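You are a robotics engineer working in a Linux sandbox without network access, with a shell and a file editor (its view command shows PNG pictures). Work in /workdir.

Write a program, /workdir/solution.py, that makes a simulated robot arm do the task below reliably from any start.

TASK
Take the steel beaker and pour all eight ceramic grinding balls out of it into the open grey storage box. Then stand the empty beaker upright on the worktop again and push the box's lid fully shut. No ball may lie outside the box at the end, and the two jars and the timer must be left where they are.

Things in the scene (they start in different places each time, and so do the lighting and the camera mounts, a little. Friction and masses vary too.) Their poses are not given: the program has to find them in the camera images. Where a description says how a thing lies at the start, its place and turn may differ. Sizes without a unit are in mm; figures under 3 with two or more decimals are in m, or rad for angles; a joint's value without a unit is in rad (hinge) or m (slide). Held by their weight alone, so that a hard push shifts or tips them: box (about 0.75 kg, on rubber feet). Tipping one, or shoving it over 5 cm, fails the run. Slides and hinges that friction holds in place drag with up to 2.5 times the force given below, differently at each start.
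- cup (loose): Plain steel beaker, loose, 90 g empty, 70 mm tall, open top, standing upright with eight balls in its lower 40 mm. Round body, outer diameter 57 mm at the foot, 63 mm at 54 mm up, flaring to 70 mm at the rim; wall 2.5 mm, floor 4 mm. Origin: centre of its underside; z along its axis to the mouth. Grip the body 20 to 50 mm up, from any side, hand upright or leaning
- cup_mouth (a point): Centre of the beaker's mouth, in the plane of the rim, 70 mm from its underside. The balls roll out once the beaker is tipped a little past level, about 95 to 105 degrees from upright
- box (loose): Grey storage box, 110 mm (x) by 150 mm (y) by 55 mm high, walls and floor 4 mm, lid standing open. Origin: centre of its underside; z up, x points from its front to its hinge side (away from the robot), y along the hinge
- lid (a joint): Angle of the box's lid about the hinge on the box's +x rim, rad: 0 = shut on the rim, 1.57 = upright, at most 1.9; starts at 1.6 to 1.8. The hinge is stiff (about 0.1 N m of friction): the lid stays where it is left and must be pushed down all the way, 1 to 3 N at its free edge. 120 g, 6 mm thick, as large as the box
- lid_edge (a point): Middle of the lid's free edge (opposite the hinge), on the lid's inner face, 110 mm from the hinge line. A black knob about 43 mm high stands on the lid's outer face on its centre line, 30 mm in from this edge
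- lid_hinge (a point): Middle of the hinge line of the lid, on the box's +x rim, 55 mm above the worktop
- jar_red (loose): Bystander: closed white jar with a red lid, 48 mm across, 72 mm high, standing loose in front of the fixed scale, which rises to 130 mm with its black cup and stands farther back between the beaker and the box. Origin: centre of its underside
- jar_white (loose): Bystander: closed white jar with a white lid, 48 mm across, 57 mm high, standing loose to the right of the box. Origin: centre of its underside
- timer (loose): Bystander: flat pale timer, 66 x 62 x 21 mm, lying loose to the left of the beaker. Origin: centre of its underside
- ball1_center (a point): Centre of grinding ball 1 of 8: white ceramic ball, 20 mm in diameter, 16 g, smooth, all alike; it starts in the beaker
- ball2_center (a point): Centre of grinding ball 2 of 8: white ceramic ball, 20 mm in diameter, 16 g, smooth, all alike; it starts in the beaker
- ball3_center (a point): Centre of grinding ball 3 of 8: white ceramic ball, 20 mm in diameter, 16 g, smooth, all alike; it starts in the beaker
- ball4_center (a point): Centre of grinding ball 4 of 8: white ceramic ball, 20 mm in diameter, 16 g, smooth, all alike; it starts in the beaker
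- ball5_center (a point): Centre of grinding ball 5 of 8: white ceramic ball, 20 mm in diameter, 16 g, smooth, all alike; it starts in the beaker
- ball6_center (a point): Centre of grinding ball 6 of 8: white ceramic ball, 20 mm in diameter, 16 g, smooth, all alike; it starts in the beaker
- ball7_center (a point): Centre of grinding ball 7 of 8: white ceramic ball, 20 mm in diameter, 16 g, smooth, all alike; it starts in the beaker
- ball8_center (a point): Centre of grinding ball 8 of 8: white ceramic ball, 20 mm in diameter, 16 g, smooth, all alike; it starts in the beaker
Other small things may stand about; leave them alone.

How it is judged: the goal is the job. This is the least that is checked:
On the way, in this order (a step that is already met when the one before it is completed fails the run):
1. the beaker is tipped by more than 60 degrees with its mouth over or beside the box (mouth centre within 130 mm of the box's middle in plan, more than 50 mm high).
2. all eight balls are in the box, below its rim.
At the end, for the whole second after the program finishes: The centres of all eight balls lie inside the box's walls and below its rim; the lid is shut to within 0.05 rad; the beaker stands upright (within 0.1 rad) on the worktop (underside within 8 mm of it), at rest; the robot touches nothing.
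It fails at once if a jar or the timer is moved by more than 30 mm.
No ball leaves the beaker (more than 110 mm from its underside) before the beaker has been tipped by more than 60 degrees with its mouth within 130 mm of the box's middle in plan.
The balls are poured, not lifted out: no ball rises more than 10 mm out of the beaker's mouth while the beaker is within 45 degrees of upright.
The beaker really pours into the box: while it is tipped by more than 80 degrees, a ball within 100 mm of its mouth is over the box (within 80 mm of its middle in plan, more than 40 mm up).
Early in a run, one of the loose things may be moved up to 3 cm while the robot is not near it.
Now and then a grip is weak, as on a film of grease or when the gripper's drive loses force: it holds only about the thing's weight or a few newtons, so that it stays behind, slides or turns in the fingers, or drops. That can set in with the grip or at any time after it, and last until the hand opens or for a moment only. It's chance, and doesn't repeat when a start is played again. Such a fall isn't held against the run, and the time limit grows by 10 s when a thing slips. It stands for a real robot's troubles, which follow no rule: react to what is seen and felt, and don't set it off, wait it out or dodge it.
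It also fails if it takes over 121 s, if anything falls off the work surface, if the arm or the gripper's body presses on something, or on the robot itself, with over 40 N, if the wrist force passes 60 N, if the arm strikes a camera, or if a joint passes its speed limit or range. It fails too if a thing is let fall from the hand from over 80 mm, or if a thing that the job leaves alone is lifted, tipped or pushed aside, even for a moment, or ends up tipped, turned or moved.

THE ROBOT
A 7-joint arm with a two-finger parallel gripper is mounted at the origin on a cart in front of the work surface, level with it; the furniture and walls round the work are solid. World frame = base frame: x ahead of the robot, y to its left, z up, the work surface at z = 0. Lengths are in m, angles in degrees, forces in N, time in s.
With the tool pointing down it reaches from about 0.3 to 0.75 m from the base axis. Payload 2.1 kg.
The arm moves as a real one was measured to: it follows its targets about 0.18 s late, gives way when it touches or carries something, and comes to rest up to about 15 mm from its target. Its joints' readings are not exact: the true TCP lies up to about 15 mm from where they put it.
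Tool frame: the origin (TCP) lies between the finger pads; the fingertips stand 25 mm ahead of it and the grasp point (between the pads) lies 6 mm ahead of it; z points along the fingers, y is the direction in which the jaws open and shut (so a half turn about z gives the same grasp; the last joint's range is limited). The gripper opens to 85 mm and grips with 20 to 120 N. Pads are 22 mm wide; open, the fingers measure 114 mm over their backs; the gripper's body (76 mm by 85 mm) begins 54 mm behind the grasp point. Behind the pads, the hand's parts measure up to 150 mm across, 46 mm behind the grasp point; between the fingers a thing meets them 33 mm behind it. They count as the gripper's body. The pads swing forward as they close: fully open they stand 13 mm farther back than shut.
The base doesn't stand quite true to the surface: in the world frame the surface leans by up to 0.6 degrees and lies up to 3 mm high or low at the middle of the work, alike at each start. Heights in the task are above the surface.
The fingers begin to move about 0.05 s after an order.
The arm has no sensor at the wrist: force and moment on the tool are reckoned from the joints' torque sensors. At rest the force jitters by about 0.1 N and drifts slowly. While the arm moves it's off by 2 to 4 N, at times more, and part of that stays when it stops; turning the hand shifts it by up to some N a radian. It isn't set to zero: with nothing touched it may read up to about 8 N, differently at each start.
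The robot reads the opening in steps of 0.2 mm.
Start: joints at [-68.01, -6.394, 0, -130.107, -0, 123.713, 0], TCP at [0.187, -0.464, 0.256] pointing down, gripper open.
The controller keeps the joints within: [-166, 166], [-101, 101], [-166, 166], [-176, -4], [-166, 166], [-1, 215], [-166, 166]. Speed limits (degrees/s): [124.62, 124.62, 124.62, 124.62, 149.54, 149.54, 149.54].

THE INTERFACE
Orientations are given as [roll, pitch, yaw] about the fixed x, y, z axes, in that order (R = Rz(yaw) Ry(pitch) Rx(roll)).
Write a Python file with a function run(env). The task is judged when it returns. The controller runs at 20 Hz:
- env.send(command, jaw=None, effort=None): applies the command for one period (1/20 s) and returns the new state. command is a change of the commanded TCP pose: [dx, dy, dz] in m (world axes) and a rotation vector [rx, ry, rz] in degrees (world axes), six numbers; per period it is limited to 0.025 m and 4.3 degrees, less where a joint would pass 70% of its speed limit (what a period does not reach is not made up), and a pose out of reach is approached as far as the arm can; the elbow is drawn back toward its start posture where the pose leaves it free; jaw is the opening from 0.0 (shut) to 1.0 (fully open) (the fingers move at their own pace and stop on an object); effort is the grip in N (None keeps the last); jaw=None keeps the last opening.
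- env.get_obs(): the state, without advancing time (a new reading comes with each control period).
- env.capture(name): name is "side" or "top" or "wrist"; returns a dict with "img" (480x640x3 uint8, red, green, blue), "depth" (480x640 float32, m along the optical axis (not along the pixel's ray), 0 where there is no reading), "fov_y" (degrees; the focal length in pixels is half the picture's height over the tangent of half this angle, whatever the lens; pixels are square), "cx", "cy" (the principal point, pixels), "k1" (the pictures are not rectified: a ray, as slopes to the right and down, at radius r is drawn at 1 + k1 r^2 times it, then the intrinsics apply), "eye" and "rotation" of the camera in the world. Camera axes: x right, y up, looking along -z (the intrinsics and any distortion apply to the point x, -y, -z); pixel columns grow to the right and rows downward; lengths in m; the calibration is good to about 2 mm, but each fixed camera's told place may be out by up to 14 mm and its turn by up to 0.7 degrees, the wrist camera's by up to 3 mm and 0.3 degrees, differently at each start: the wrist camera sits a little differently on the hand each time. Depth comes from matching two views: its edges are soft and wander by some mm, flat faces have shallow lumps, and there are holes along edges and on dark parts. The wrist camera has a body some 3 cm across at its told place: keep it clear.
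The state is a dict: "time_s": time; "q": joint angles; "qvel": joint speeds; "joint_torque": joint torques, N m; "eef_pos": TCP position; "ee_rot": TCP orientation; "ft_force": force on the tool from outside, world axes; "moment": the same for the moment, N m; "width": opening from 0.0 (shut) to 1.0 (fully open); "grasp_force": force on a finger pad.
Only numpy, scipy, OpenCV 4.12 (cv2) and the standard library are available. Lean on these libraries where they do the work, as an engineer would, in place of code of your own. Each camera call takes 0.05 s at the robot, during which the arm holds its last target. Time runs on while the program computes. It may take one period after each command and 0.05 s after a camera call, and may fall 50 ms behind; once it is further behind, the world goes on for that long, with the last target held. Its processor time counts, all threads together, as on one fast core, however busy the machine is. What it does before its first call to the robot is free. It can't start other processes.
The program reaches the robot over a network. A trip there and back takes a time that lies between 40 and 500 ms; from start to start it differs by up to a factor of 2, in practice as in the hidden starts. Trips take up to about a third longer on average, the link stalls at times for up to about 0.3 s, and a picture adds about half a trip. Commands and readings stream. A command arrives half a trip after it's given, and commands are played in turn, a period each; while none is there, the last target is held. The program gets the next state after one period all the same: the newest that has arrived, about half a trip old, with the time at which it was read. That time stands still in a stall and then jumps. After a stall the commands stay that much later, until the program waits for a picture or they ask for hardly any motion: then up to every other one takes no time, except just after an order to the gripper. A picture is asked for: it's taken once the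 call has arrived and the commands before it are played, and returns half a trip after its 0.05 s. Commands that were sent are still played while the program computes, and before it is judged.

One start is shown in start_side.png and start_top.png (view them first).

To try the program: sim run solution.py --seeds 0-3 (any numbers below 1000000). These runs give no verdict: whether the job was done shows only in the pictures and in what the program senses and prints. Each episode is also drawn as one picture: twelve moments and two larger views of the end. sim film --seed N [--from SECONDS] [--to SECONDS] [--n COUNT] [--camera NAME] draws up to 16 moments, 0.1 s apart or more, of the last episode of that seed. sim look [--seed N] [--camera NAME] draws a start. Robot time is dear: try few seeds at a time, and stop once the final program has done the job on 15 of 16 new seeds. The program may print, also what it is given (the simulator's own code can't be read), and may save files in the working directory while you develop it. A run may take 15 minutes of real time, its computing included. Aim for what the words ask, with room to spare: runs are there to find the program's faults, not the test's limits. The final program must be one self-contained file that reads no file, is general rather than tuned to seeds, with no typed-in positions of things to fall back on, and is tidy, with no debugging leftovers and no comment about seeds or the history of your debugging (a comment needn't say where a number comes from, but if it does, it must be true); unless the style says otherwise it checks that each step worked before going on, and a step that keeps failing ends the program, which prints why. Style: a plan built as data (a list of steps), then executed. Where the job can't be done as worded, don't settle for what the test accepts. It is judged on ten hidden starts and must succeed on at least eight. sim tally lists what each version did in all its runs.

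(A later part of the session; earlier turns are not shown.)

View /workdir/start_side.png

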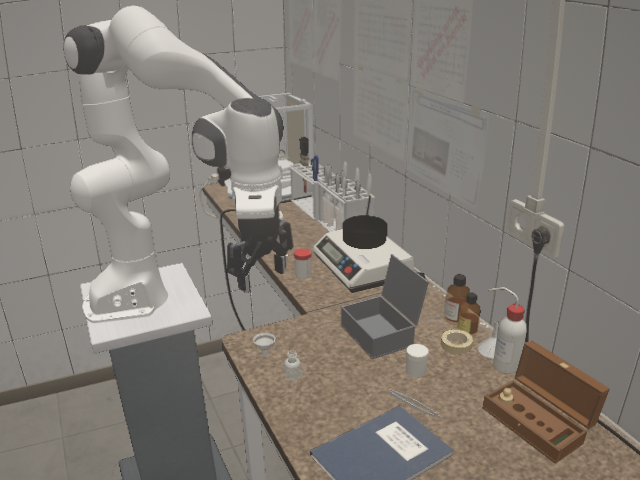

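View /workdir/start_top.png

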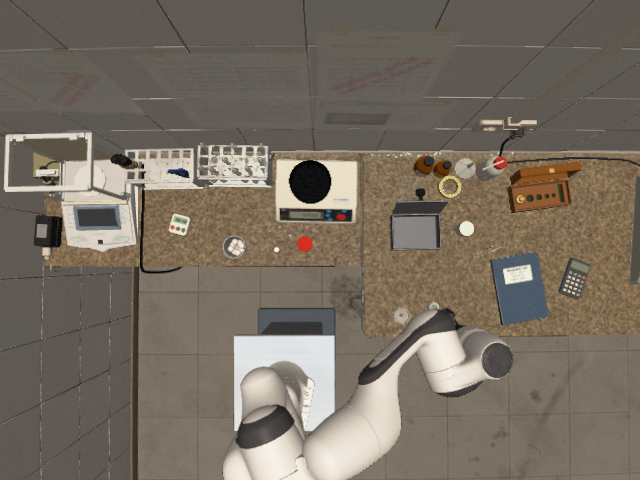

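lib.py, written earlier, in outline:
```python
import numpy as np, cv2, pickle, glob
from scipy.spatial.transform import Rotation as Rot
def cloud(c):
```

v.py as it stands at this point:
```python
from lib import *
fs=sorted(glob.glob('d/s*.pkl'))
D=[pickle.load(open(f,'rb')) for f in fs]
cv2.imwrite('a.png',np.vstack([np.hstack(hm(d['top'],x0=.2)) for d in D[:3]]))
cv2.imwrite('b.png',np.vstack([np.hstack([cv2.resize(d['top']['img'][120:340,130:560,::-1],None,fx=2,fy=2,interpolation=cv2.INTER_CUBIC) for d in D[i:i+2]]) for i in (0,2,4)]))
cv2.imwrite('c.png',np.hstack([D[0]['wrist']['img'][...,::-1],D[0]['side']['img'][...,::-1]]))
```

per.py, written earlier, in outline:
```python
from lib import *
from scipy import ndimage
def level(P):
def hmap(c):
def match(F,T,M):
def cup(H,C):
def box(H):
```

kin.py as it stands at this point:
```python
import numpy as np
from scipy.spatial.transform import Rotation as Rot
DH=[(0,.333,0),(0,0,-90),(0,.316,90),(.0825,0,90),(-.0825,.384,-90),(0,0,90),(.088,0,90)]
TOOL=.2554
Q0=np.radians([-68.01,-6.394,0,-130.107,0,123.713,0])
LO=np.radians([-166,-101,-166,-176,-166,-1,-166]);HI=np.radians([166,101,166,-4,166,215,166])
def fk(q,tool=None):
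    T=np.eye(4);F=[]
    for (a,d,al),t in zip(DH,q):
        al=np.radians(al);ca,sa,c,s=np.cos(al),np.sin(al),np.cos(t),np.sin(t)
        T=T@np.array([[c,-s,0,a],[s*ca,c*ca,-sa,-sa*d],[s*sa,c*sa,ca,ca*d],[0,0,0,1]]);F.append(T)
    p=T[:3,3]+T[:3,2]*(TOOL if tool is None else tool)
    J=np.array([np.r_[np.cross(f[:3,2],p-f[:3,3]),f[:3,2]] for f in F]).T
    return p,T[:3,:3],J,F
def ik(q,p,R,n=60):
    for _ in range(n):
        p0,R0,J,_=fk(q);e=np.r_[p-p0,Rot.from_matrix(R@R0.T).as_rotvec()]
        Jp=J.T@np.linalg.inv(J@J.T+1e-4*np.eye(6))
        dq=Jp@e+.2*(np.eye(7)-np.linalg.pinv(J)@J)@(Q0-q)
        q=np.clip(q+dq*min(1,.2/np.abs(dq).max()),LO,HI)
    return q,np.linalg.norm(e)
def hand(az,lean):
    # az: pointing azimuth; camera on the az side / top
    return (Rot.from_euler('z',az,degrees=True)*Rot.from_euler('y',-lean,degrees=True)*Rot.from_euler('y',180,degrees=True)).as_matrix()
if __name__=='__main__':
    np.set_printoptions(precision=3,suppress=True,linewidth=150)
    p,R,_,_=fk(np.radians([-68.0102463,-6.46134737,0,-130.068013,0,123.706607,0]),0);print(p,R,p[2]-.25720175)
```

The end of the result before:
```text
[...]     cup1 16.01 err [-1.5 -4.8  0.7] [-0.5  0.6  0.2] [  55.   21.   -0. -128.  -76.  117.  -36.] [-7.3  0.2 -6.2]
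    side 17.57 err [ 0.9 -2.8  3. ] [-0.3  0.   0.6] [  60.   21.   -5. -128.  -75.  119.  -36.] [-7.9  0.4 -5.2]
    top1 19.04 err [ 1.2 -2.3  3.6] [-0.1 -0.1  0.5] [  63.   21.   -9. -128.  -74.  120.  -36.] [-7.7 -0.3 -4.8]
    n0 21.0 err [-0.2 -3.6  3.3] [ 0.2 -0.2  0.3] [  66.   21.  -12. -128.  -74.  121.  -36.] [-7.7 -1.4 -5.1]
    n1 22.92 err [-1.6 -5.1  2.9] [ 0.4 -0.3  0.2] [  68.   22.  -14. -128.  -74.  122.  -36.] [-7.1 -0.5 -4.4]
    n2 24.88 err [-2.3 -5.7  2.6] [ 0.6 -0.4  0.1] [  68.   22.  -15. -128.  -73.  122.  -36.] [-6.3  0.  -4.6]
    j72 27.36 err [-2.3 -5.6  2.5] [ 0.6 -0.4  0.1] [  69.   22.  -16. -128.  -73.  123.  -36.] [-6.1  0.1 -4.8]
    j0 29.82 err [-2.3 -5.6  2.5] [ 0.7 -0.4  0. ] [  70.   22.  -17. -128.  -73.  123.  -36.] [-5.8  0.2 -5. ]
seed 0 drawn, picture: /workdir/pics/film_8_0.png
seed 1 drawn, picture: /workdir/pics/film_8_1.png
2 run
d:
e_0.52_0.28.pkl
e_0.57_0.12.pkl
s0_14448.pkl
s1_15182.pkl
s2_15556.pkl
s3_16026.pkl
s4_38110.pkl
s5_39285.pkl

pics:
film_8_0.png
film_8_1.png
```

```bash
cd /workdir; cat > v.py <<'E'
from lib import *
S,log=pickle.load(open('d/e_0.57_0.12.pkl','rb'))
def dv(c): return cv2.applyColorMap(np.clip(c['depth']/.5*255,0,255).astype(np.uint8),cv2.COLORMAP_TURBO)
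def zv(c): return cv2.applyColorMap(np.clip(np.nan_to_num(cloud(c)[...,2]+.02)/.2*255,0,255).astype(np.uint8),cv2.COLORMAP_TURBO)
ns=['box0','box1','cup0']
cv2.imwrite('a.png',np.vstack([np.hstack([S[n]['img'][...,::-1] for n in ns]),np.hstack([zv(S[n]) for n in ns])]))
ns=['cup1','j72','j0']
cv2.imwrite('b.png',np.vstack([np.hstack([S[n]['img'][...,::-1] for n in ns]),np.hstack([dv(S[n]) for n in ns])]))
print(S['j0']['depth'][S['j0']['depth']>0].min())
E
python3 v.py
```

View /workdir/a.png

View /workdir/b.png

View /workdir/pics/film_8_0.png

```text
0.05474214
```

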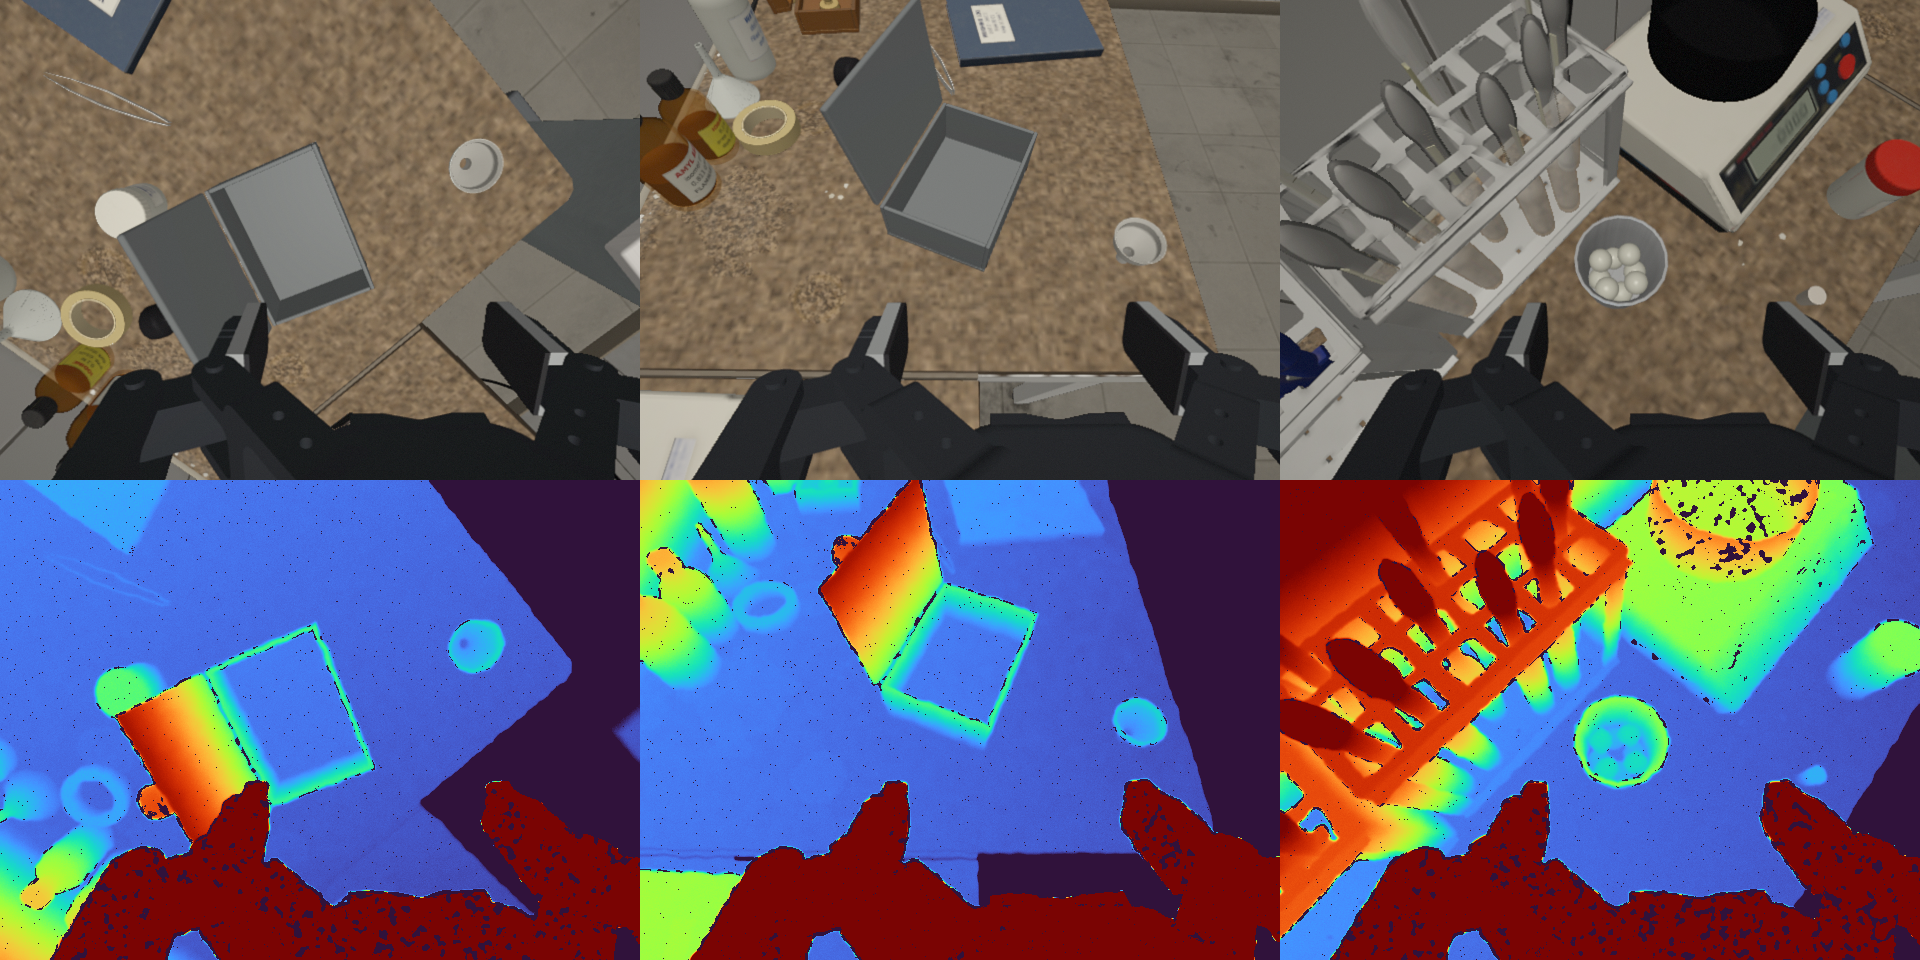

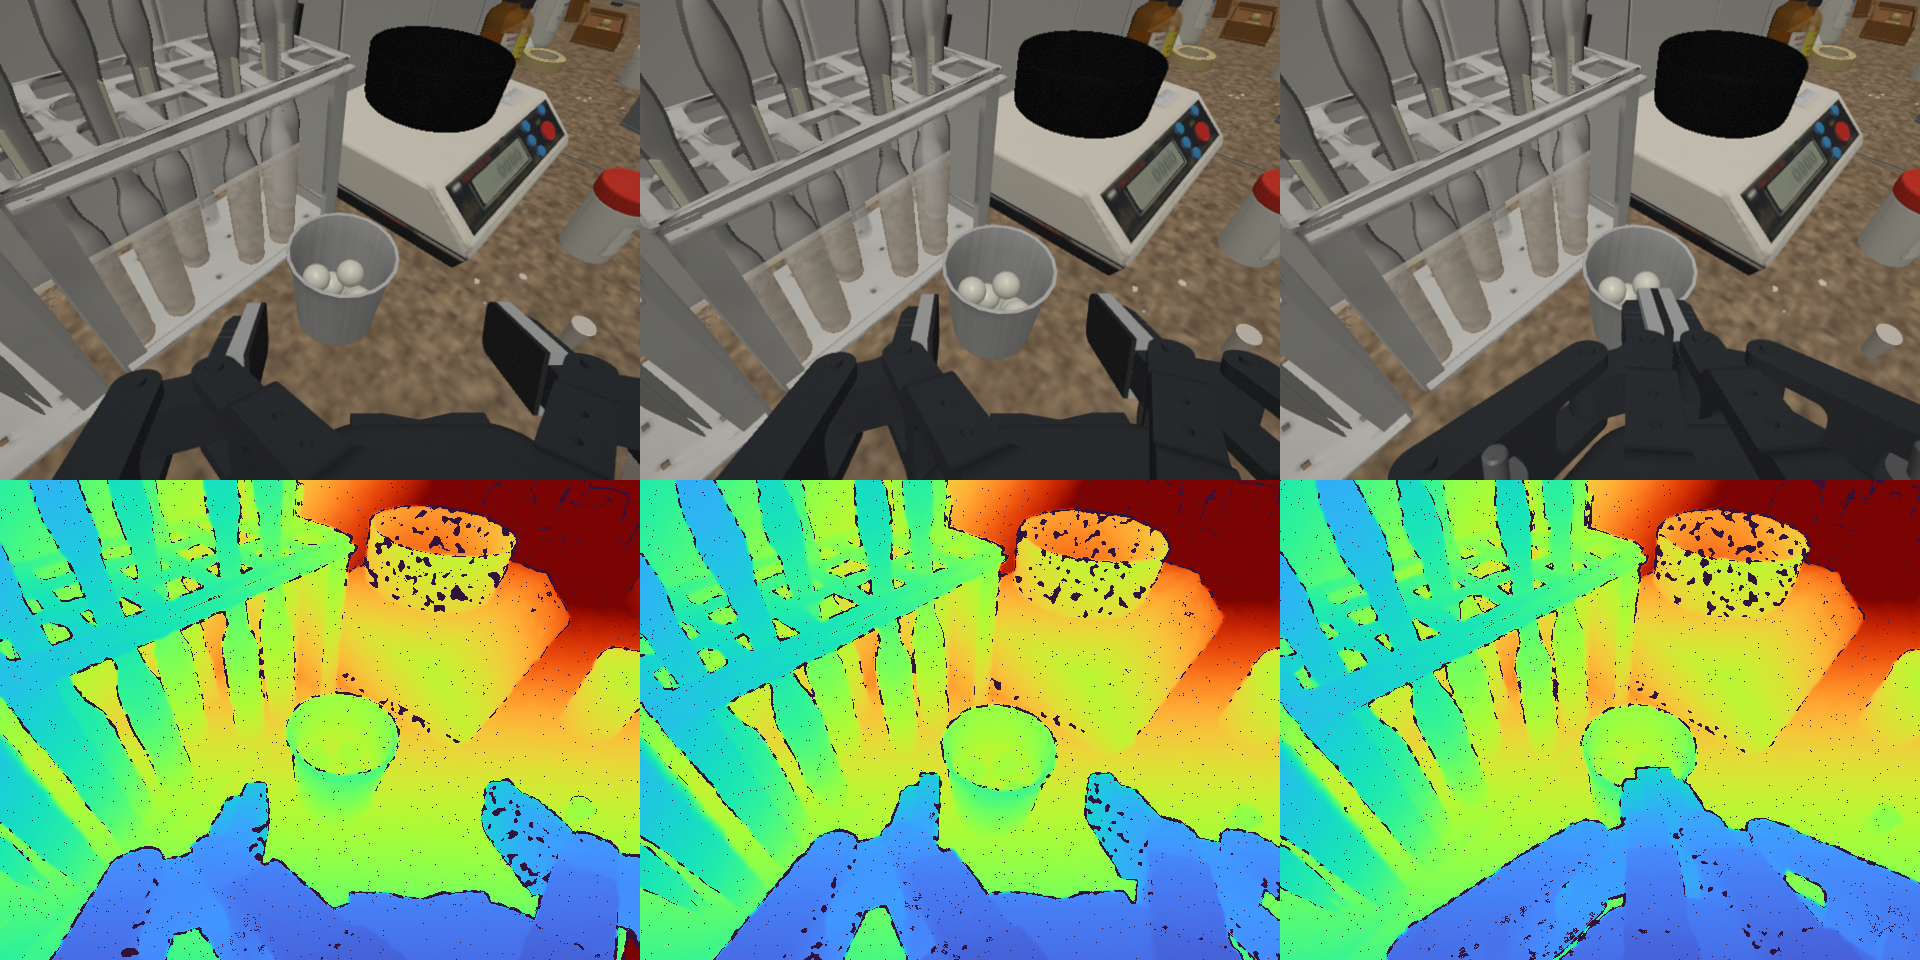

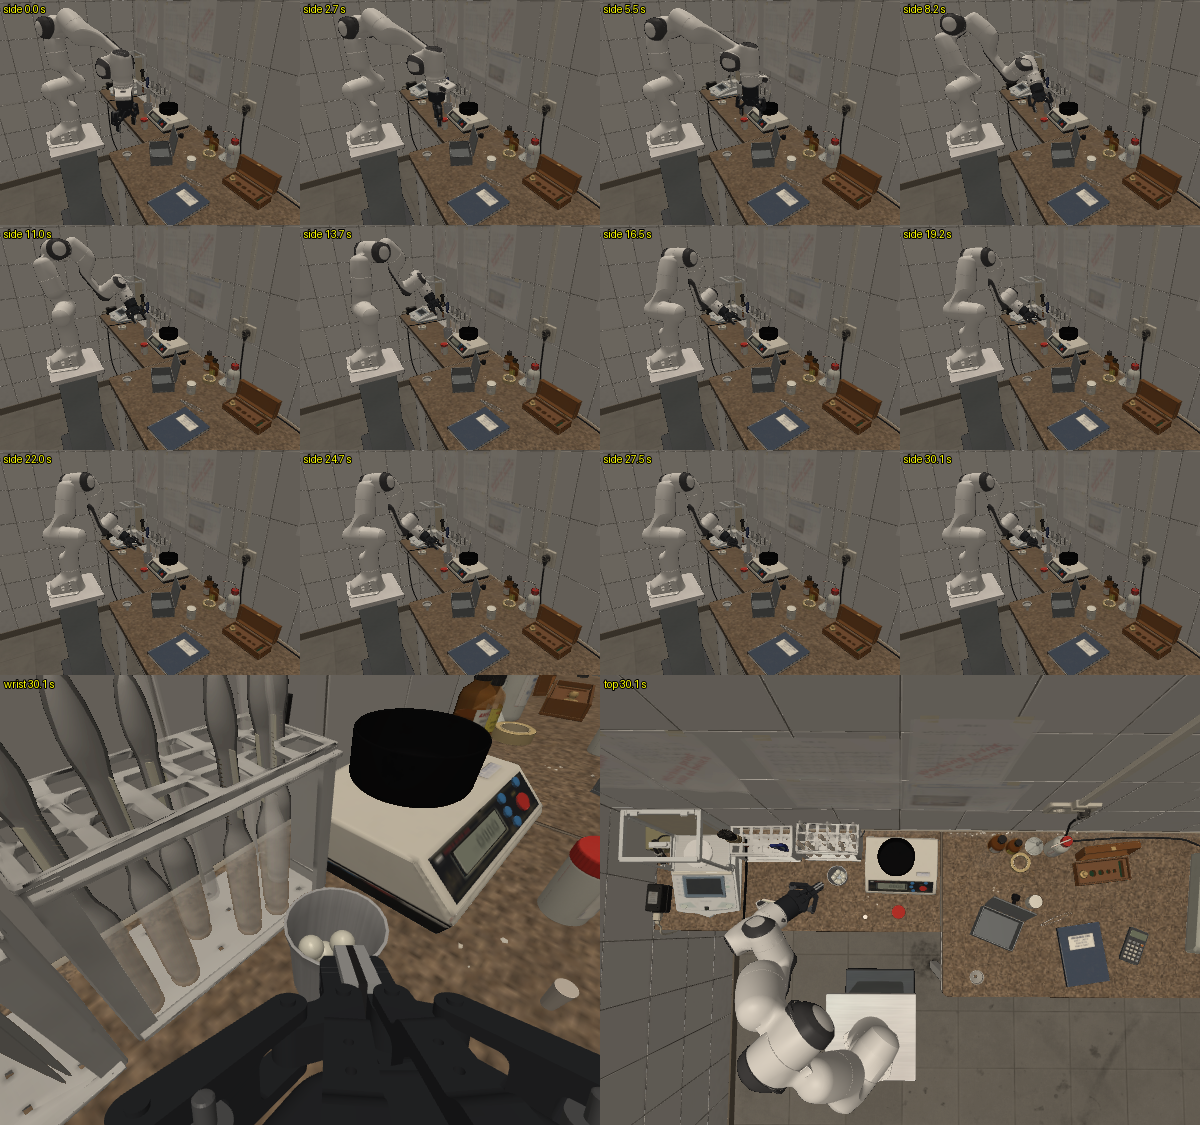

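```bash
cd /workdir; cat > f.py <<'E'
from per import *
from scipy.optimize import least_squares
np.set_printoptions(precision=4,suppress=True,linewidth=150)
def pts(c,st=3):
    W=cloud(c)[::st,::st].reshape(-1,3);return W[np.isfinite(W[:,0])]
def fitcup(c,xy):
    P=pts(c,2);pl=level(P[np.linalg.norm(P[:,:2]-xy,axis=1)<.15]);z=P[:,2]-P[:,:2]@pl[:2]-pl[2]
    for rad,fs in((.06,.004),(.04,.001)):
        k=(np.linalg.norm(P[:,:2]-xy,axis=1)<rad)&(z>.01)&(z<.068);Q=P[k,:2];zz=z[k]
        def f(x):
            d=Q-x;r=np.linalg.norm(d,axis=1);inner=(d*(c['eye'][:2]-Q)).sum(1)<0
            return r-np.interp(zz,[0,.054,.07],[.0285,.0315,.035])+.0025*inner
        s=least_squares(f,xy,loss='cauchy',f_scale=fs);xy=s.x
    k=np.linalg.norm(P[:,:2]-xy,axis=1)<.038
    return xy,pl,xy@pl[:2]+pl[2],(np.abs(s.fun)<.0015).mean(),len(s.fun),np.percentile(z[k&(z<.09)],99)
def sd(q,h):
    d=np.abs(q)-h;return np.linalg.norm(np.maximum(d,0),axis=1)+np.minimum(d.max(1),0)
def fitbox(c,x):
    P=pts(c,3);pl=level(P[np.linalg.norm(P[:,:2]-x[:2],axis=1)<.2]);P[:,2]-=P[:,:2]@pl[:2]+pl[2]
    P=P[(np.linalg.norm(P[:,:2]-x[:2],axis=1)<.14)&(P[:,2]>.012)&(P[:,2]<.18)]
    def f(x):
        L=(P-[x[0],x[1],0])@Rot.from_euler('z',x[2]).as_matrix()
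        w=np.maximum(np.abs(sd(L[:,:2],[.053,.073]))-.002,L[:,2]-.055)
        M=(L-[.055,0,.055])@Rot.from_euler('y',x[3]).as_matrix()
        return np.minimum(w,sd(M-[-.055,0,.003],[.055,.075,.003]))
    for fs in(.008,.002):s=least_squares(f,x,loss='cauchy',f_scale=fs,x_scale=[1,1,10,10]);x=s.x
    return x,pl,x[:2]@pl[:2]+pl[2],(np.abs(s.fun)<.002).mean(),len(P)
for fn,c0,b0 in(('d/e_0.57_0.12.pkl',[.569,.116],[.389,-.421,-.42,1.7]),('d/e_0.52_0.28.pkl',[.521,.281],[.473,-.298,.14,1.7])):
    S,log=pickle.load(open(fn,'rb'))
    for n in['box0','box1']:print(n,*fitbox(S[n],np.array(b0)))
    for n in['cup0','cup1','n0','n2','j72']:print(n,*fitcup(S[n],np.array(c0)))
    for n in['n2','j72','j0']:
        o=S[n]['obs'];R=Rot.from_euler('xyz',o['ee_rot'],degrees=True).as_matrix();T=(pts(S[n],1)-o['eef_pos'])@R
        print(n,o['width'],'cam',(S[n]['eye']-o['eef_pos'])@R)
        T=T[(np.abs(T[:,0])<.05)&(T[:,2]<.04)&(T[:,2]>-.12)&(np.abs(T[:,1])<.09)]
        im=np.zeros((640,1200,3),np.uint8)
        im[((.04-T[:,2])*3990).astype(int),((T[:,1]+.09)*4000).astype(int)]=255
        im[((.04-T[:,2])*3990).astype(int),((T[:,0]+.05)*4000).astype(int)+780]=255
        im[::40,::4,1]=120;im[::4,::40,1]=120;im[160,:,2]=255;im[:,360,2]=255;im[:,980,2]=255
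        cv2.imwrite(f'h_{n}.png',im)
cv2.imwrite('a.png',np.vstack([cv2.imread(f'h_{n}.png')[:480] for n in['n2','j72','j0']]))
E
python3 f.py
```

View /workdir/a.png

```text
box0 [ 0.3808 -0.4521 -0.4158  1.7534] [ 0.0005 -0.0248 -0.0069] 0.004483193988483605 0.9101338432122371 2092
box1 [ 0.3906 -0.4421 -0.3933  1.7358] [ 0.0254 -0.0112 -0.0101] 0.004768699280458746 0.9265512874630646 2369
cup0 [0.5692 0.1169] [ 0.0468  0.0118 -0.0219] 0.006123889204598883 0.4806594800253646 1577 0.06842476251572704
cup1 [0.5681 0.1196] [ 0.0586  0.0164 -0.0305] 0.004722988019132849 0.7824738270647538 2579 0.06872481785399022
n0 [0.5681 0.1196] [ 0.0622  0.0155 -0.0324] 0.004778118047021197 0.778740157480315 2540 0.06875215388056755
n2 [0.568  0.1195] [ 0.0629  0.0151 -0.0329] 0.004602902629354637 0.7658774896655393 2661 0.06876496178675276
j72 [0.5679 0.1196] [ 0.0688  0.0125 -0.0356] 0.0049502125458074295 0.7555970149253731 2680 0.06865102092971537
n2 1.0008196721311475 cam [-0.0703  0.0203 -0.1181]
j72 0.7200702576112412 cam [-0.0703  0.0203 -0.1181]
j0 0.0 cam [-0.0703  0.0203 -0.1181]
box0 [ 0.5012 -0.3401  0.1017  1.6599] [ 0.0119 -0.0195 -0.0089] 0.0037215393350463564 0.6802521008403362 2380
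box1 [ 0.5102 -0.3258  0.1163  1.6309] [ 0.0347 -0.0099 -0.0155] 0.005458352173580226 0.6775080164910673 2183
cup0 [0.5396 0.2667] [ 0.0241  0.0184 -0.0136] 0.004305323070636127 0.5045107564191533 1441 0.0696799241672671
cup1 [0.5381 0.2691] [ 0.0252  0.0264 -0.0177] 0.0029895995986038877 0.8113828786453434 2126 0.070070683581881
n0 [0.5379 0.269 ] [ 0.0262  0.0256 -0.018 ] 0.0029560544320324234 0.8125 2144 0.07006164232941603
n2 [0.5378 0.2689] [ 0.0272  0.0248 -0.0183] 0.002976561001014042 0.8032200357781754 2236 0.06996757474718081
j72 [0.5378 0.2689] [ 0.0283  0.0243 -0.0188] 0.002954774740739033 0.804192685102587 2242 0.07020067111321156
n2 1.0008196721311475 cam [-0.0703  0.0203 -0.118 ]
j72 0.7200702576112412 cam [-0.0703  0.0203 -0.1181]
j0 0.0 cam [-0.0703  0.0203 -0.1181]
```

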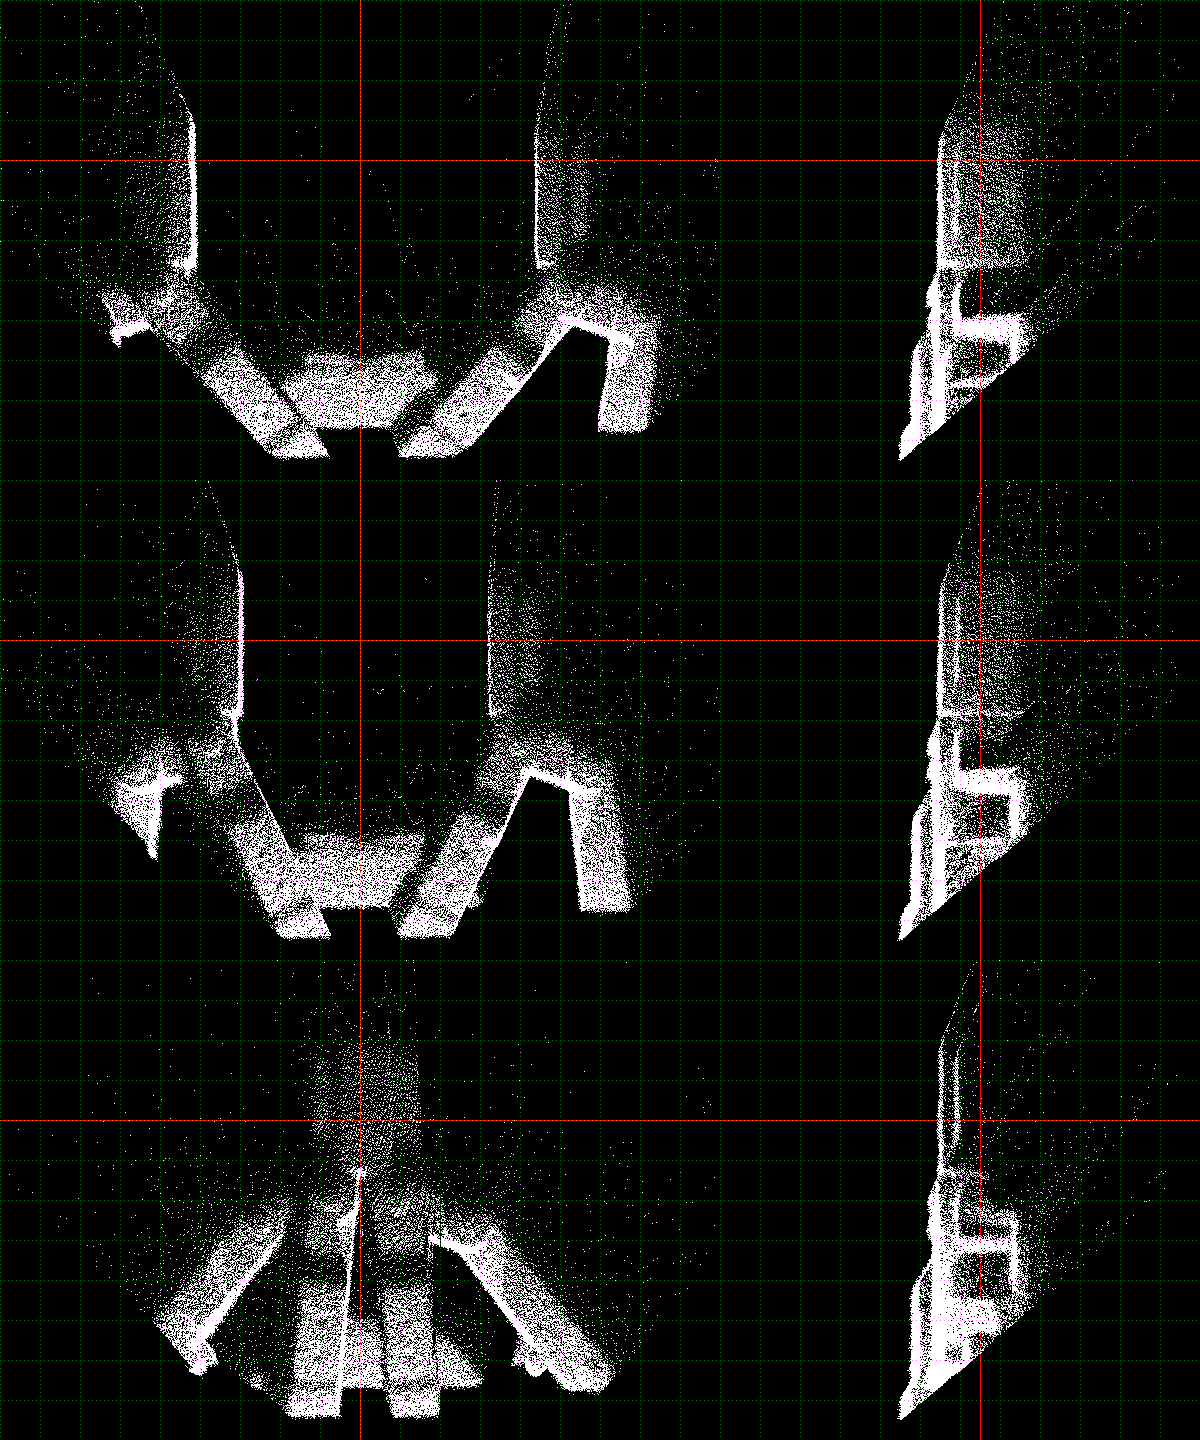

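```bash
cd /workdir; cat > g.py <<'E'
from per import *
from kin import *
np.set_printoptions(precision=4,suppress=True,linewidth=150)
def pts(c,st=3):
    W=cloud(c)[::st,::st].reshape(-1,3);return W[np.isfinite(W[:,0])]
def plane(P):
    P=P[np.abs(P[:,2])<.035];A=np.c_[P[:,:2],np.ones(len(P))];rg=np.random.default_rng(0);i=rg.integers(len(P),size=(200,3))
    C=(np.linalg.pinv(A[i])@P[i,2][...,None])[...,0];c=C[(np.abs(A[::10]@C.T-P[::10,2:])<.0015).sum(0).argmax()]
    for _ in range(3):
        k=np.abs(A@c-P[:,2])<.002;c=np.linalg.lstsq(A[k],P[k,2],rcond=None)[0]
    return c,k.mean()
ims=[]
for fn in('d/e_0.57_0.12.pkl','d/e_0.52_0.28.pkl'):
    S,log=pickle.load(open(fn,'rb'));row=[]
    for n in['box0','box1','cup0','cup1']:
        c,f=plane(pts(S[n]));p=S[n]['obs']['eef_pos'];print(n,c,round(f,2),c@[*p[:2],1])
        W=cloud(S[n]);z=W[...,2]-W[...,:2]@c[:2]-c[2]
        row.append(cv2.applyColorMap(np.clip(np.nan_to_num(z)/.005*128+128,0,255).astype(np.uint8),cv2.COLORMAP_TURBO)[::2,::2])
    ims.append(np.hstack(row))
    t=np.array([l[0]['time_s'] for l in log]);p=np.array([l[0]['eef_pos'] for l in log]);c=np.array([l[1] for l in log])
    print([(k,round(np.linalg.norm(p[k:]-c[:len(c)-k],axis=1).mean()*1000,1),round(np.linalg.norm(p[k:]-c[:len(c)-k],axis=1).max()*1000,1)) for k in range(4,14)])
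    print(np.diff(t)[:60]);print(np.array([np.abs(l[0]['qvel']).max() for l in log[60:130]]).round(1))
cv2.imwrite('a.png',np.vstack(ims))
E
python3 g.py| sed 's/np.float64//g'
```

View /workdir/a.png

```text
box0 [-0.005  -0.0221 -0.0046] 0.78 0.003334132121276469
box1 [ 0.0247 -0.0061 -0.0084] 0.76 0.002378899446451664
cup0 [ 0.0255  0.012  -0.0114] 0.73 0.0038870452601158737
cup1 [ 0.0255  0.0211 -0.0142] 0.61 0.00247272198636898
[(4, (12.1), (59.6)), (5, (10.4), (47.3)), (6, (8.9), (34.8)), (7, (7.5), (23.1)), (8, (6.6), (14.6)), (9, (6.7), (17.7)), (10, (8.0), (23.5)), (11, (9.5), (32.6)), (12, (11.2), (44.0)), (13, (12.9), (55.9))]
[0.05   0.0333 0.0417 0.0417 0.075  0.0583 0.0333 0.0417 0.0667 0.0333 0.05   0.05   0.05   0.05   0.075  0.05   0.025  0.05   0.075  0.0333 0.0667
 0.025  0.05   0.0583 0.0417 0.0667 0.05   0.0416 0.0334 0.0666 0.0417 0.0583 0.025  0.0917 0.0333 0.0417 0.0667 0.0416 0.05   0.0584 0.0583 0.0333
 0.0584 0.05   0.05   0.0416 0.0417 0.075  0.0417 0.0583 0.05   0.0417 0.05   0.0583 0.0417 0.0333 0.075  0.0417 0.0583 0.05  ]
[33.5 32.7 31.9 31.4 29.7 28.7 27.7 26.6 25.6 24.5 23.4 21.5 20.2 18.6 17.1 15.9 14.5 12.7 11.1  9.8  8.3  6.6  4.8  3.5  2.4  1.9  1.   0.8  0.4
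  0.3  0.2  0.3  0.2  0.2  0.2  0.2  0.1  0.2  0.4  0.1  0.2  0.1  0.1  0.2  0.6  1.3  2.1  2.6  6.3  9.4 12.  13.4 17.2 19.5 20.7 23.7 26.5 28.4
 31.9 34.3 36.4 38.4 39.7 42.1 43.2 44.1 44.5 45.  44.9 44.5]
box0 [ 0.0002 -0.0196 -0.0047] 0.79 0.0015788045881053314
box1 [ 0.0279 -0.0059 -0.0119] 0.76 0.0014187155741487018
cup0 [ 0.0203  0.0176 -0.0116] 0.71 0.0032160360304059367
cup1 [ 0.0181  0.027  -0.0144] 0.66 0.0023671410764996084
[(4, (16.2), (82.5)), (5, (14.2), (71.9)), (6, (12.2), (60.8)), (7, (10.2), (49.5)), (8, (8.4), (37.8)), (9, (6.7), (26.4)), (10, (6.1), (15.4)), (11, (6.9), (19.0)), (12, (8.6), (29.8)), (13, (10.5), (41.7))]
[0.0084 0.05   0.0666 0.0417 0.05   0.0833 0.0084 0.0333 0.1083 0.0334 0.05   0.0666 0.0084 0.05   0.0916 0.05   0.0334 0.05   0.0666 0.0084 0.0833
 0.0583 0.0334 0.0416 0.0584 0.05   0.0333 0.0833 0.0417 0.05   0.0333 0.05   0.05   0.0667 0.0583 0.05   0.05   0.0334 0.025  0.05   0.0333 0.1
 0.05   0.0583 0.05   0.0334 0.05   0.0666 0.05   0.05   0.05   0.05   0.0417 0.05   0.05   0.0417 0.0416 0.0667 0.05   0.05  ]
[27.8 27.8 27.6 27.1 26.6 26.1 25.  24.4 23.5 22.5 21.7 20.6 19.4 18.1 17.3 16.1 14.6 13.4 12.1 11.1  9.7  8.5  6.8  5.8  4.4  2.9  2.   1.4  0.9
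  1.1  1.4  1.5  1.7  1.8  1.6  1.7  1.7  1.7  0.4  0.3  0.2  0.2  0.1  0.1  0.1  0.2  0.9  1.8  3.2  4.6  4.6  6.4 13.3 15.2 18.3 20.3 20.3 23.5
 22.5 25.6 26.6 29.9 33.7 35.2 36.7 37.8 38.7 39.  39.2 39. ]
```

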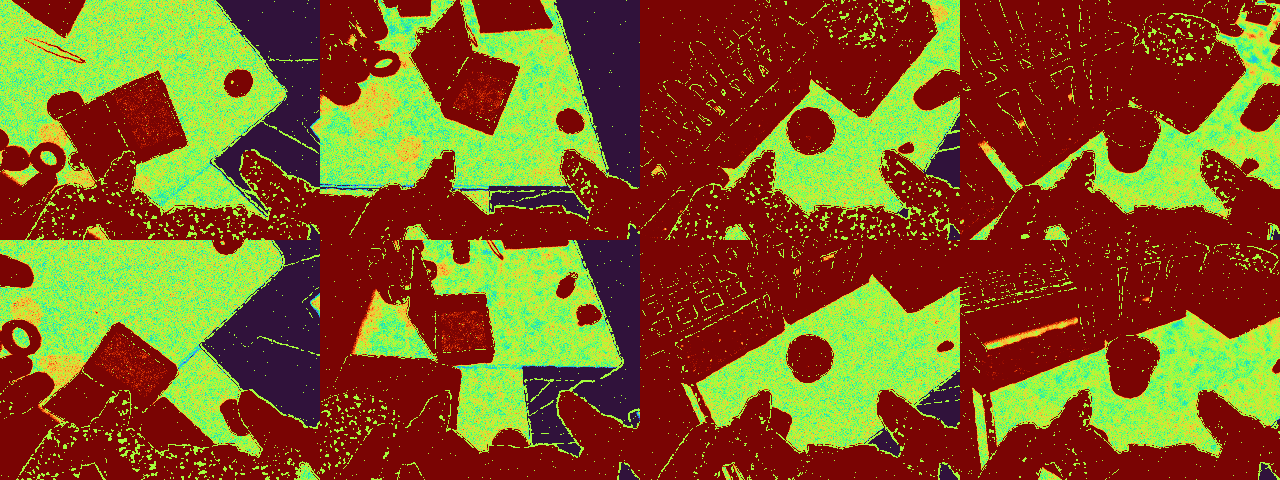

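```bash
cd /workdir; cat > g.py <<'E'
from per import *
from kin import *
np.set_printoptions(precision=3,suppress=True,linewidth=150)
A=[];b=[]
for fn in('d/e_0.57_0.12.pkl','d/e_0.52_0.28.pkl'):
    S,log=pickle.load(open(fn,'rb'))
    q=np.radians([l[0]['q'] for l in log])
    for i in range(20,len(q)-10,10):
        m=q[i+5];n=np.linalg.svd(fk(m)[2])[2][-1];n*=np.sign(n[0])
        A.append(n*(Q0-m));b.append(n@(q[i+10]-q[i])/10)
A=np.array(A);b=np.array(b);w=np.linalg.lstsq(A,b,rcond=None)[0];print(w*100,np.std(b),np.std(A@w-b))
print(np.c_[b*100,A][::3])
E
python3 g.py
```

```text
[ -0.217   5.999   2.833 -11.764   1.649   3.205  -1.25 ] 0.003731618161664122 0.0010892820606293793
[[-0.002 -0.016  0.     0.008 -0.    -0.    -0.     0.013]
 [ 0.045 -0.097 -0.     0.032 -0.    -0.    -0.     0.044]
 [ 0.025 -0.142 -0.     0.041 -0.    -0.    -0.     0.007]
 [ 0.137 -0.183 -0.     0.049 -0.    -0.002  0.     0.026]
 [ 0.256 -0.276  0.019  0.293  0.012 -0.212  0.046  0.161]
 [ 0.629 -0.344  0.017  0.263  0.012 -0.205  0.042  0.145]
 [ 1.031 -0.685  0.001  0.38   0.003 -0.093  0.014  0.077]
 [ 1.339 -0.944  0.003  0.222 -0.     0.044 -0.005 -0.034]
 [ 1.059 -1.156  0.016  0.099  0.     0.203  0.029 -0.026]
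 [ 0.669 -1.283 -0.004 -0.036  0.     0.203  0.021 -0.028]
 [ 0.271 -1.332 -0.013 -0.094  0.     0.206  0.016 -0.03 ]
 [ 0.185 -1.364 -0.02  -0.137  0.     0.211  0.011 -0.032]
 [ 0.085 -1.378 -0.025 -0.16   0.     0.217  0.009 -0.034]
 [ 0.051 -1.387 -0.028 -0.175  0.     0.222  0.008 -0.035]
 [ 0.021 -1.395 -0.03  -0.185  0.     0.223  0.007 -0.036]
 [ 0.063 -0.023  0.     0.017  0.     0.     0.     0.009]
 [ 0.233 -0.181  0.     0.066  0.     0.     0.     0.069]
 [ 0.098 -0.296 -0.     0.08  -0.    -0.    -0.     0.079]
 [ 0.339 -0.349 -0.     0.07  -0.    -0.005 -0.     0.078]
 [ 0.619 -0.57  -0.     0.286  0.002 -0.062 -0.002  0.048]
 [ 0.624 -0.682 -0.     0.213  0.001 -0.052 -0.003  0.037]
 [ 0.974 -0.991 -0.001  0.29   0.001 -0.033  0.002  0.025]
 [ 1.216 -1.204  0.003  0.159  0.     0.059 -0.007 -0.047]
 [ 1.101 -1.371  0.012  0.063  0.     0.214  0.026 -0.03 ]
 [ 0.669 -1.488 -0.009 -0.065  0.     0.217  0.018 -0.031]
 [ 0.262 -1.526 -0.017 -0.112  0.001  0.22   0.014 -0.034]
 [ 0.167 -1.551 -0.025 -0.152  0.001  0.226  0.009 -0.036]
 [ 0.108 -1.562 -0.029 -0.174  0.001  0.232  0.006 -0.037]
 [ 0.063 -1.57  -0.032 -0.187  0.001  0.235  0.005 -0.038]
 [ 0.011 -1.575 -0.034 -0.194  0.001  0.237  0.004 -0.039]]
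```

```bash
cd /workdir; cat > k3.py <<'E'
from kin import *
np.set_printoptions(precision=0,suppress=True,linewidth=170)
W=.035*np.array([0,1,1,1,1,1,0])
def step(q,p,R):
    for k in range(3):
        p0,R0,J,_=fk(q);e=np.r_[p-p0,Rot.from_matrix(R@R0.T).as_rotvec()]
        dq=J.T@np.linalg.solve(J@J.T+1e-4*np.eye(6),e)
        if k==0:n=np.linalg.svd(J)[2][-1];dq+=n*(n@(W*(Q0-q)))
        q=q+dq
    return q,np.linalg.norm(e)
def E(s,a):return Rot.from_euler(s,a,degrees=True).as_matrix()
L=60;H=.038
hp=np.array([[sx*x,sy*y,z] for x,y,z in[(.011,.038,.02),(.011,.04,-.019),(.014,.05,-.03),(.014,.058,-.04),(.014,.07,-.067),(.02,.06,-.085),(.038,.043,-.07),(.038,.043,-.14),(.045,.045,-.16)] for sx in(1,-1) for sy in(1,-1)]+[[-.085,.02+d,-.118+e] for d in(-.04,.02) for e in (-.015,.015)])
hp=hp@hand(0,L).T+[0,0,H];a=np.linspace(0,6.28,16)
cp=np.vstack([np.c_[r*np.cos(a),r*np.sin(a),0*a+z] for r,z in((.0285,0),(.035,.07))])
def pose(b,yaw,sk,psi,T,lx=-.012):
    A=E('z',yaw-90-sk)@E('y',T);lip=np.r_[b,0]+E('z',yaw)@[lx,np.interp(T,[0,60],[.1,.02]),np.interp(T,[0,60,90],[.17,.115,.08])]
    o=lip-A@[.035,0,.07];C=A@E('z',psi*np.clip(T/90,0,1));return o,C
if __name__=='__main__':
  for sk,psi in[(0,0),(20,0),(40,0),(0,20),(15,20),(30,20),(0,35),(15,35),(30,35)]:
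    cl=[];zz=[]
    for T in(60,75,90,105,120):
        o,C=pose([0,0],0,sk,psi,T);P=np.vstack([hp,cp])@C.T+o
        cl.append((.055-P[(P[:,2]<.175)&(np.abs(P[:,1])<.09),0].max())*1000);zz.append((hp@C.T+o)[:,2].min()*1000)
    print('sk',sk,'psi',psi,'lid',np.array(cl),'z',np.array(zz))
    for b in[(.38,-.3),(.38,-.48),(.51,-.3),(.51,-.48)]:
      s=''
      for yaw in(-25,10,25):
        o,C=pose(b,yaw,sk,psi,0);q=np.radians([-10,20,0,-125,-60,110,-40]);q,_=ik(q,o+C@[0,0,H],C@hand(0,L));Q=[];em=0
        for T in np.r_[np.zeros(30),np.linspace(0,70,50),np.linspace(70,120,90),np.full(20,120)]:
            o,C=pose(b,yaw,sk,psi,T);q,e=step(q,o+C@[0,0,H],C@hand(0,L));Q.append(q);em=max(em,e)
        Q=np.degrees(Q);m=np.minimum(Q-np.degrees(LO),np.degrees(HI)-Q).min(0)
        s+=f' | yaw{yaw} m{m.min():.0f}(j{m.argmin()+1}) v{np.abs(np.diff(Q,axis=0)).max()*20:.0f} e{em*1000:.0f} j4 {Q[:,3].max():.0f}'
      print('   ',b,s)
E
python3 k3.py
```

```text
sk 0 psi 0 lid [ 9.  9. -3. -3. -3.] z [109. 101.  92. 100. 104.]
    (0.38, -0.3)  | yaw-25 m16(j7) v54 e0 j4 -121 | yaw10 m7(j7) v69 e0 j4 -99 | yaw25 m-1(j7) v96 e0 j4 -91
    (0.38, -0.48)  | yaw-25 m27(j7) v47 e0 j4 -80 | yaw10 m7(j4) v693 e29 j4 -11 | yaw25 m-48(j4) v1432 e159 j4 44
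    (0.51, -0.3)  | yaw-25 m28(j7) v41 e0 j4 -98 | yaw10 m19(j7) v61 e0 j4 -72 | yaw25 m10(j7) v86 e0 j4 -54
    (0.51, -0.48)  | yaw-25 m36(j2) v33 e0 j4 -55 | yaw10 m-3234(j1) v48469 e3194 j4 3123 | yaw25 m-3653(j1) v42562 e3236 j4 3199
sk 20 psi 0 lid [-8. -2.  4. 11. 15.] z [109. 101.  92. 100. 104.]
    (0.38, -0.3)  | yaw-25 m17(j7) v52 e0 j4 -110 | yaw10 m13(j7) v58 e0 j4 -111 | yaw25 m8(j7) v65 e0 j4 -102
    (0.38, -0.48)  | yaw-25 m30(j7) v39 e0 j4 -100 | yaw10 m20(j7) v63 e0 j4 -61 | yaw25 m10(j7) v211 e6 j4 -21
    (0.51, -0.3)  | yaw-25 m27(j7) v40 e0 j4 -74 | yaw10 m26(j7) v47 e0 j4 -92 | yaw25 m21(j7) v57 e0 j4 -77
    (0.51, -0.48)  | yaw-25 m41(j7) v28 e0 j4 -66 | yaw10 m-30(j4) v1311 e145 j4 26 | yaw25 m-123(j4) v4145 e863 j4 119
sk 40 psi 0 lid [-15.  -5.   0.   7.  16.] z [109. 101.  92. 100. 104.]
    (0.38, -0.3)  | yaw-25 m15(j7) v57 e0 j4 -94 | yaw10 m16(j7) v54 e0 j4 -125 | yaw25 m14(j7) v56 e0 j4 -114
    (0.38, -0.48)  | yaw-25 m29(j7) v38 e0 j4 -82 | yaw10 m28(j7) v46 e0 j4 -85 | yaw25 m22(j7) v59 e0 j4 -67
    (0.51, -0.3)  | yaw-25 m20(j4) v159 e3 j4 -24 | yaw10 m27(j7) v41 e0 j4 -107 | yaw25 m27(j7) v45 e0 j4 -97
    (0.51, -0.48)  | yaw-25 m-47(j4) v1426 e241 j4 43 | yaw10 m40(j7) v33 e0 j4 -65 | yaw25 m2(j4) v462 e32 j4 -6
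sk 0 psi 20 lid [23. 19. 22. 22. 19.] z [102.  91.  81.  89.  96.]
    (0.38, -0.3)  | yaw-25 m-5(j7) v92 e0 j4 -126 | yaw10 m-16(j7) v100 e0 j4 -109 | yaw25 m-25(j7) v160 e0 j4 -99
    (0.38, -0.48)  | yaw-25 m6(j7) v69 e0 j4 -99 | yaw10 m-11(j7) v178 e0 j4 -57 | yaw25 m-19(j7) v636 e41 j4 -1
    (0.51, -0.3)  | yaw-25 m5(j7) v65 e0 j4 -98 | yaw10 m-2(j7) v95 e0 j4 -91 | yaw25 m-10(j7) v148 e0 j4 -74
    (0.51, -0.48)  | yaw-25 m19(j7) v45 e0 j4 -84 | yaw10 m-40(j4) v1573 e231 j4 36 | yaw25 m-4191(j5) v51662 e3115 j4 139
sk 15 psi 20 lid [11. 13. 15. 18. 21.] z [102.  91.  81.  89.  96.]
    (0.38, -0.3)  | yaw-25 m-6(j7) v108 e0 j4 -114 | yaw10 m-9(j7) v90 e0 j4 -120 | yaw25 m-17(j7) v100 e0 j4 -109
    (0.38, -0.48)  | yaw-25 m8(j7) v62 e0 j4 -109 | yaw10 m-3(j7) v108 e0 j4 -77 | yaw25 m-11(j7) v191 e0 j4 -55
    (0.51, -0.3)  | yaw-25 m1(j7) v70 e0 j4 -80 | yaw10 m4(j7) v75 e0 j4 -104 | yaw25 m-3(j7) v98 e0 j4 -90
    (0.51, -0.48)  | yaw-25 m18(j7) v41 e0 j4 -74 | yaw10 m10(j7) v65 e0 j4 -53 | yaw25 m-24(j4) v1289 e198 j4 20
sk 30 psi 20 lid [-1.  3.  7. 12. 19.] z [102.  91.  81.  89.  96.]
    (0.38, -0.3)  | yaw-25 m-8(j7) v130 e0 j4 -102 | yaw10 m-6(j7) v91 e0 j4 -130 | yaw25 m-10(j7) v90 e0 j4 -119
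    (0.38, -0.48)  | yaw-25 m5(j7) v64 e0 j4 -93 | yaw10 m3(j7) v78 e0 j4 -94 | yaw25 m-4(j7) v112 e0 j4 -76
    (0.51, -0.3)  | yaw-25 m-5(j7) v58 e0 j4 -58 | yaw10 m5(j7) v67 e0 j4 -116 | yaw25 m4(j7) v77 e0 j4 -104
    (0.51, -0.48)  | yaw-25 m13(j7) v95 e0 j4 -38 | yaw10 m17(j7) v50 e0 j4 -78 | yaw25 m10(j7) v66 e0 j4 -51
sk 0 psi 35 lid [23. 23. 23. 23. 23.] z [97. 86. 75. 83. 87.]
    (0.38, -0.3)  | yaw-25 m-28(j7) v191 e0 j4 -126 | yaw10 m-14(j7) v146 e0 j4 -119 | yaw25 m-18(j7) v345 e2 j4 -106
    (0.38, -0.48)  | yaw-25 m-17(j7) v104 e0 j4 -108 | yaw10 m-24(j7) v342 e0 j4 -70 | yaw25 m-5537(j7) v45987 e3051 j4 1429
    (0.51, -0.3)  | yaw-25 m-18(j7) v105 e0 j4 -98 | yaw10 m-22(j7) v162 e0 j4 -100 | yaw25 m-26(j7) v307 e0 j4 -85
    (0.51, -0.48)  | yaw-25 m0(j7) v60 e0 j4 -94 | yaw10 m-11(j7) v117 e0 j4 -34 | yaw25 m-95(j4) v2715 e582 j4 91
sk 15 psi 35 lid [12. 14. 16. 19. 22.] z [97. 86. 75. 83. 87.]
    (0.38, -0.3)  | yaw-25 m-29(j7) v315 e0 j4 -114 | yaw10 m-11(j7) v129 e0 j4 -131 | yaw25 m-13(j7) v146 e0 j4 -119
    (0.38, -0.48)  | yaw-25 m-16(j7) v95 e0 j4 -109 | yaw10 m-21(j7) v179 e0 j4 -88 | yaw25 m-24(j7) v378 e0 j4 -68
    (0.51, -0.3)  | yaw-25 m20(j6) v118 e0 j4 -80 | yaw10 m-20(j7) v125 e0 j4 -114 | yaw25 m-22(j7) v171 e0 j4 -100
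    (0.51, -0.48)  | yaw-25 m-0(j7) v54 e0 j4 -74 | yaw10 m-6(j7) v83 e0 j4 -73 | yaw25 m-11(j7) v122 e1 j4 -27
sk 30 psi 35 lid [ 1.  3.  8. 13. 20.] z [97. 86. 75. 83. 87.]
    (0.38, -0.3)  | yaw-25 m-36(j7) v839 e6 j4 -102 | yaw10 m-15(j7) v152 e0 j4 -142 | yaw25 m-10(j7) v125 e0 j4 -131
    (0.38, -0.48)  | yaw-25 m26(j1) v95 e0 j4 -93 | yaw10 m-18(j7) v123 e0 j4 -104 | yaw25 m-21(j7) v187 e0 j4 -87
    (0.51, -0.3)  | yaw-25 m-11(j6) v60 e0 j4 -58 | yaw10 m-19(j7) v113 e0 j4 -116 | yaw25 m-20(j7) v129 e0 j4 -113
    (0.51, -0.48)  | yaw-25 m21(j2) v113 e0 j4 -38 | yaw10 m-2(j7) v65 e0 j4 -92 | yaw25 m-6(j7) v85 e0 j4 -72
```

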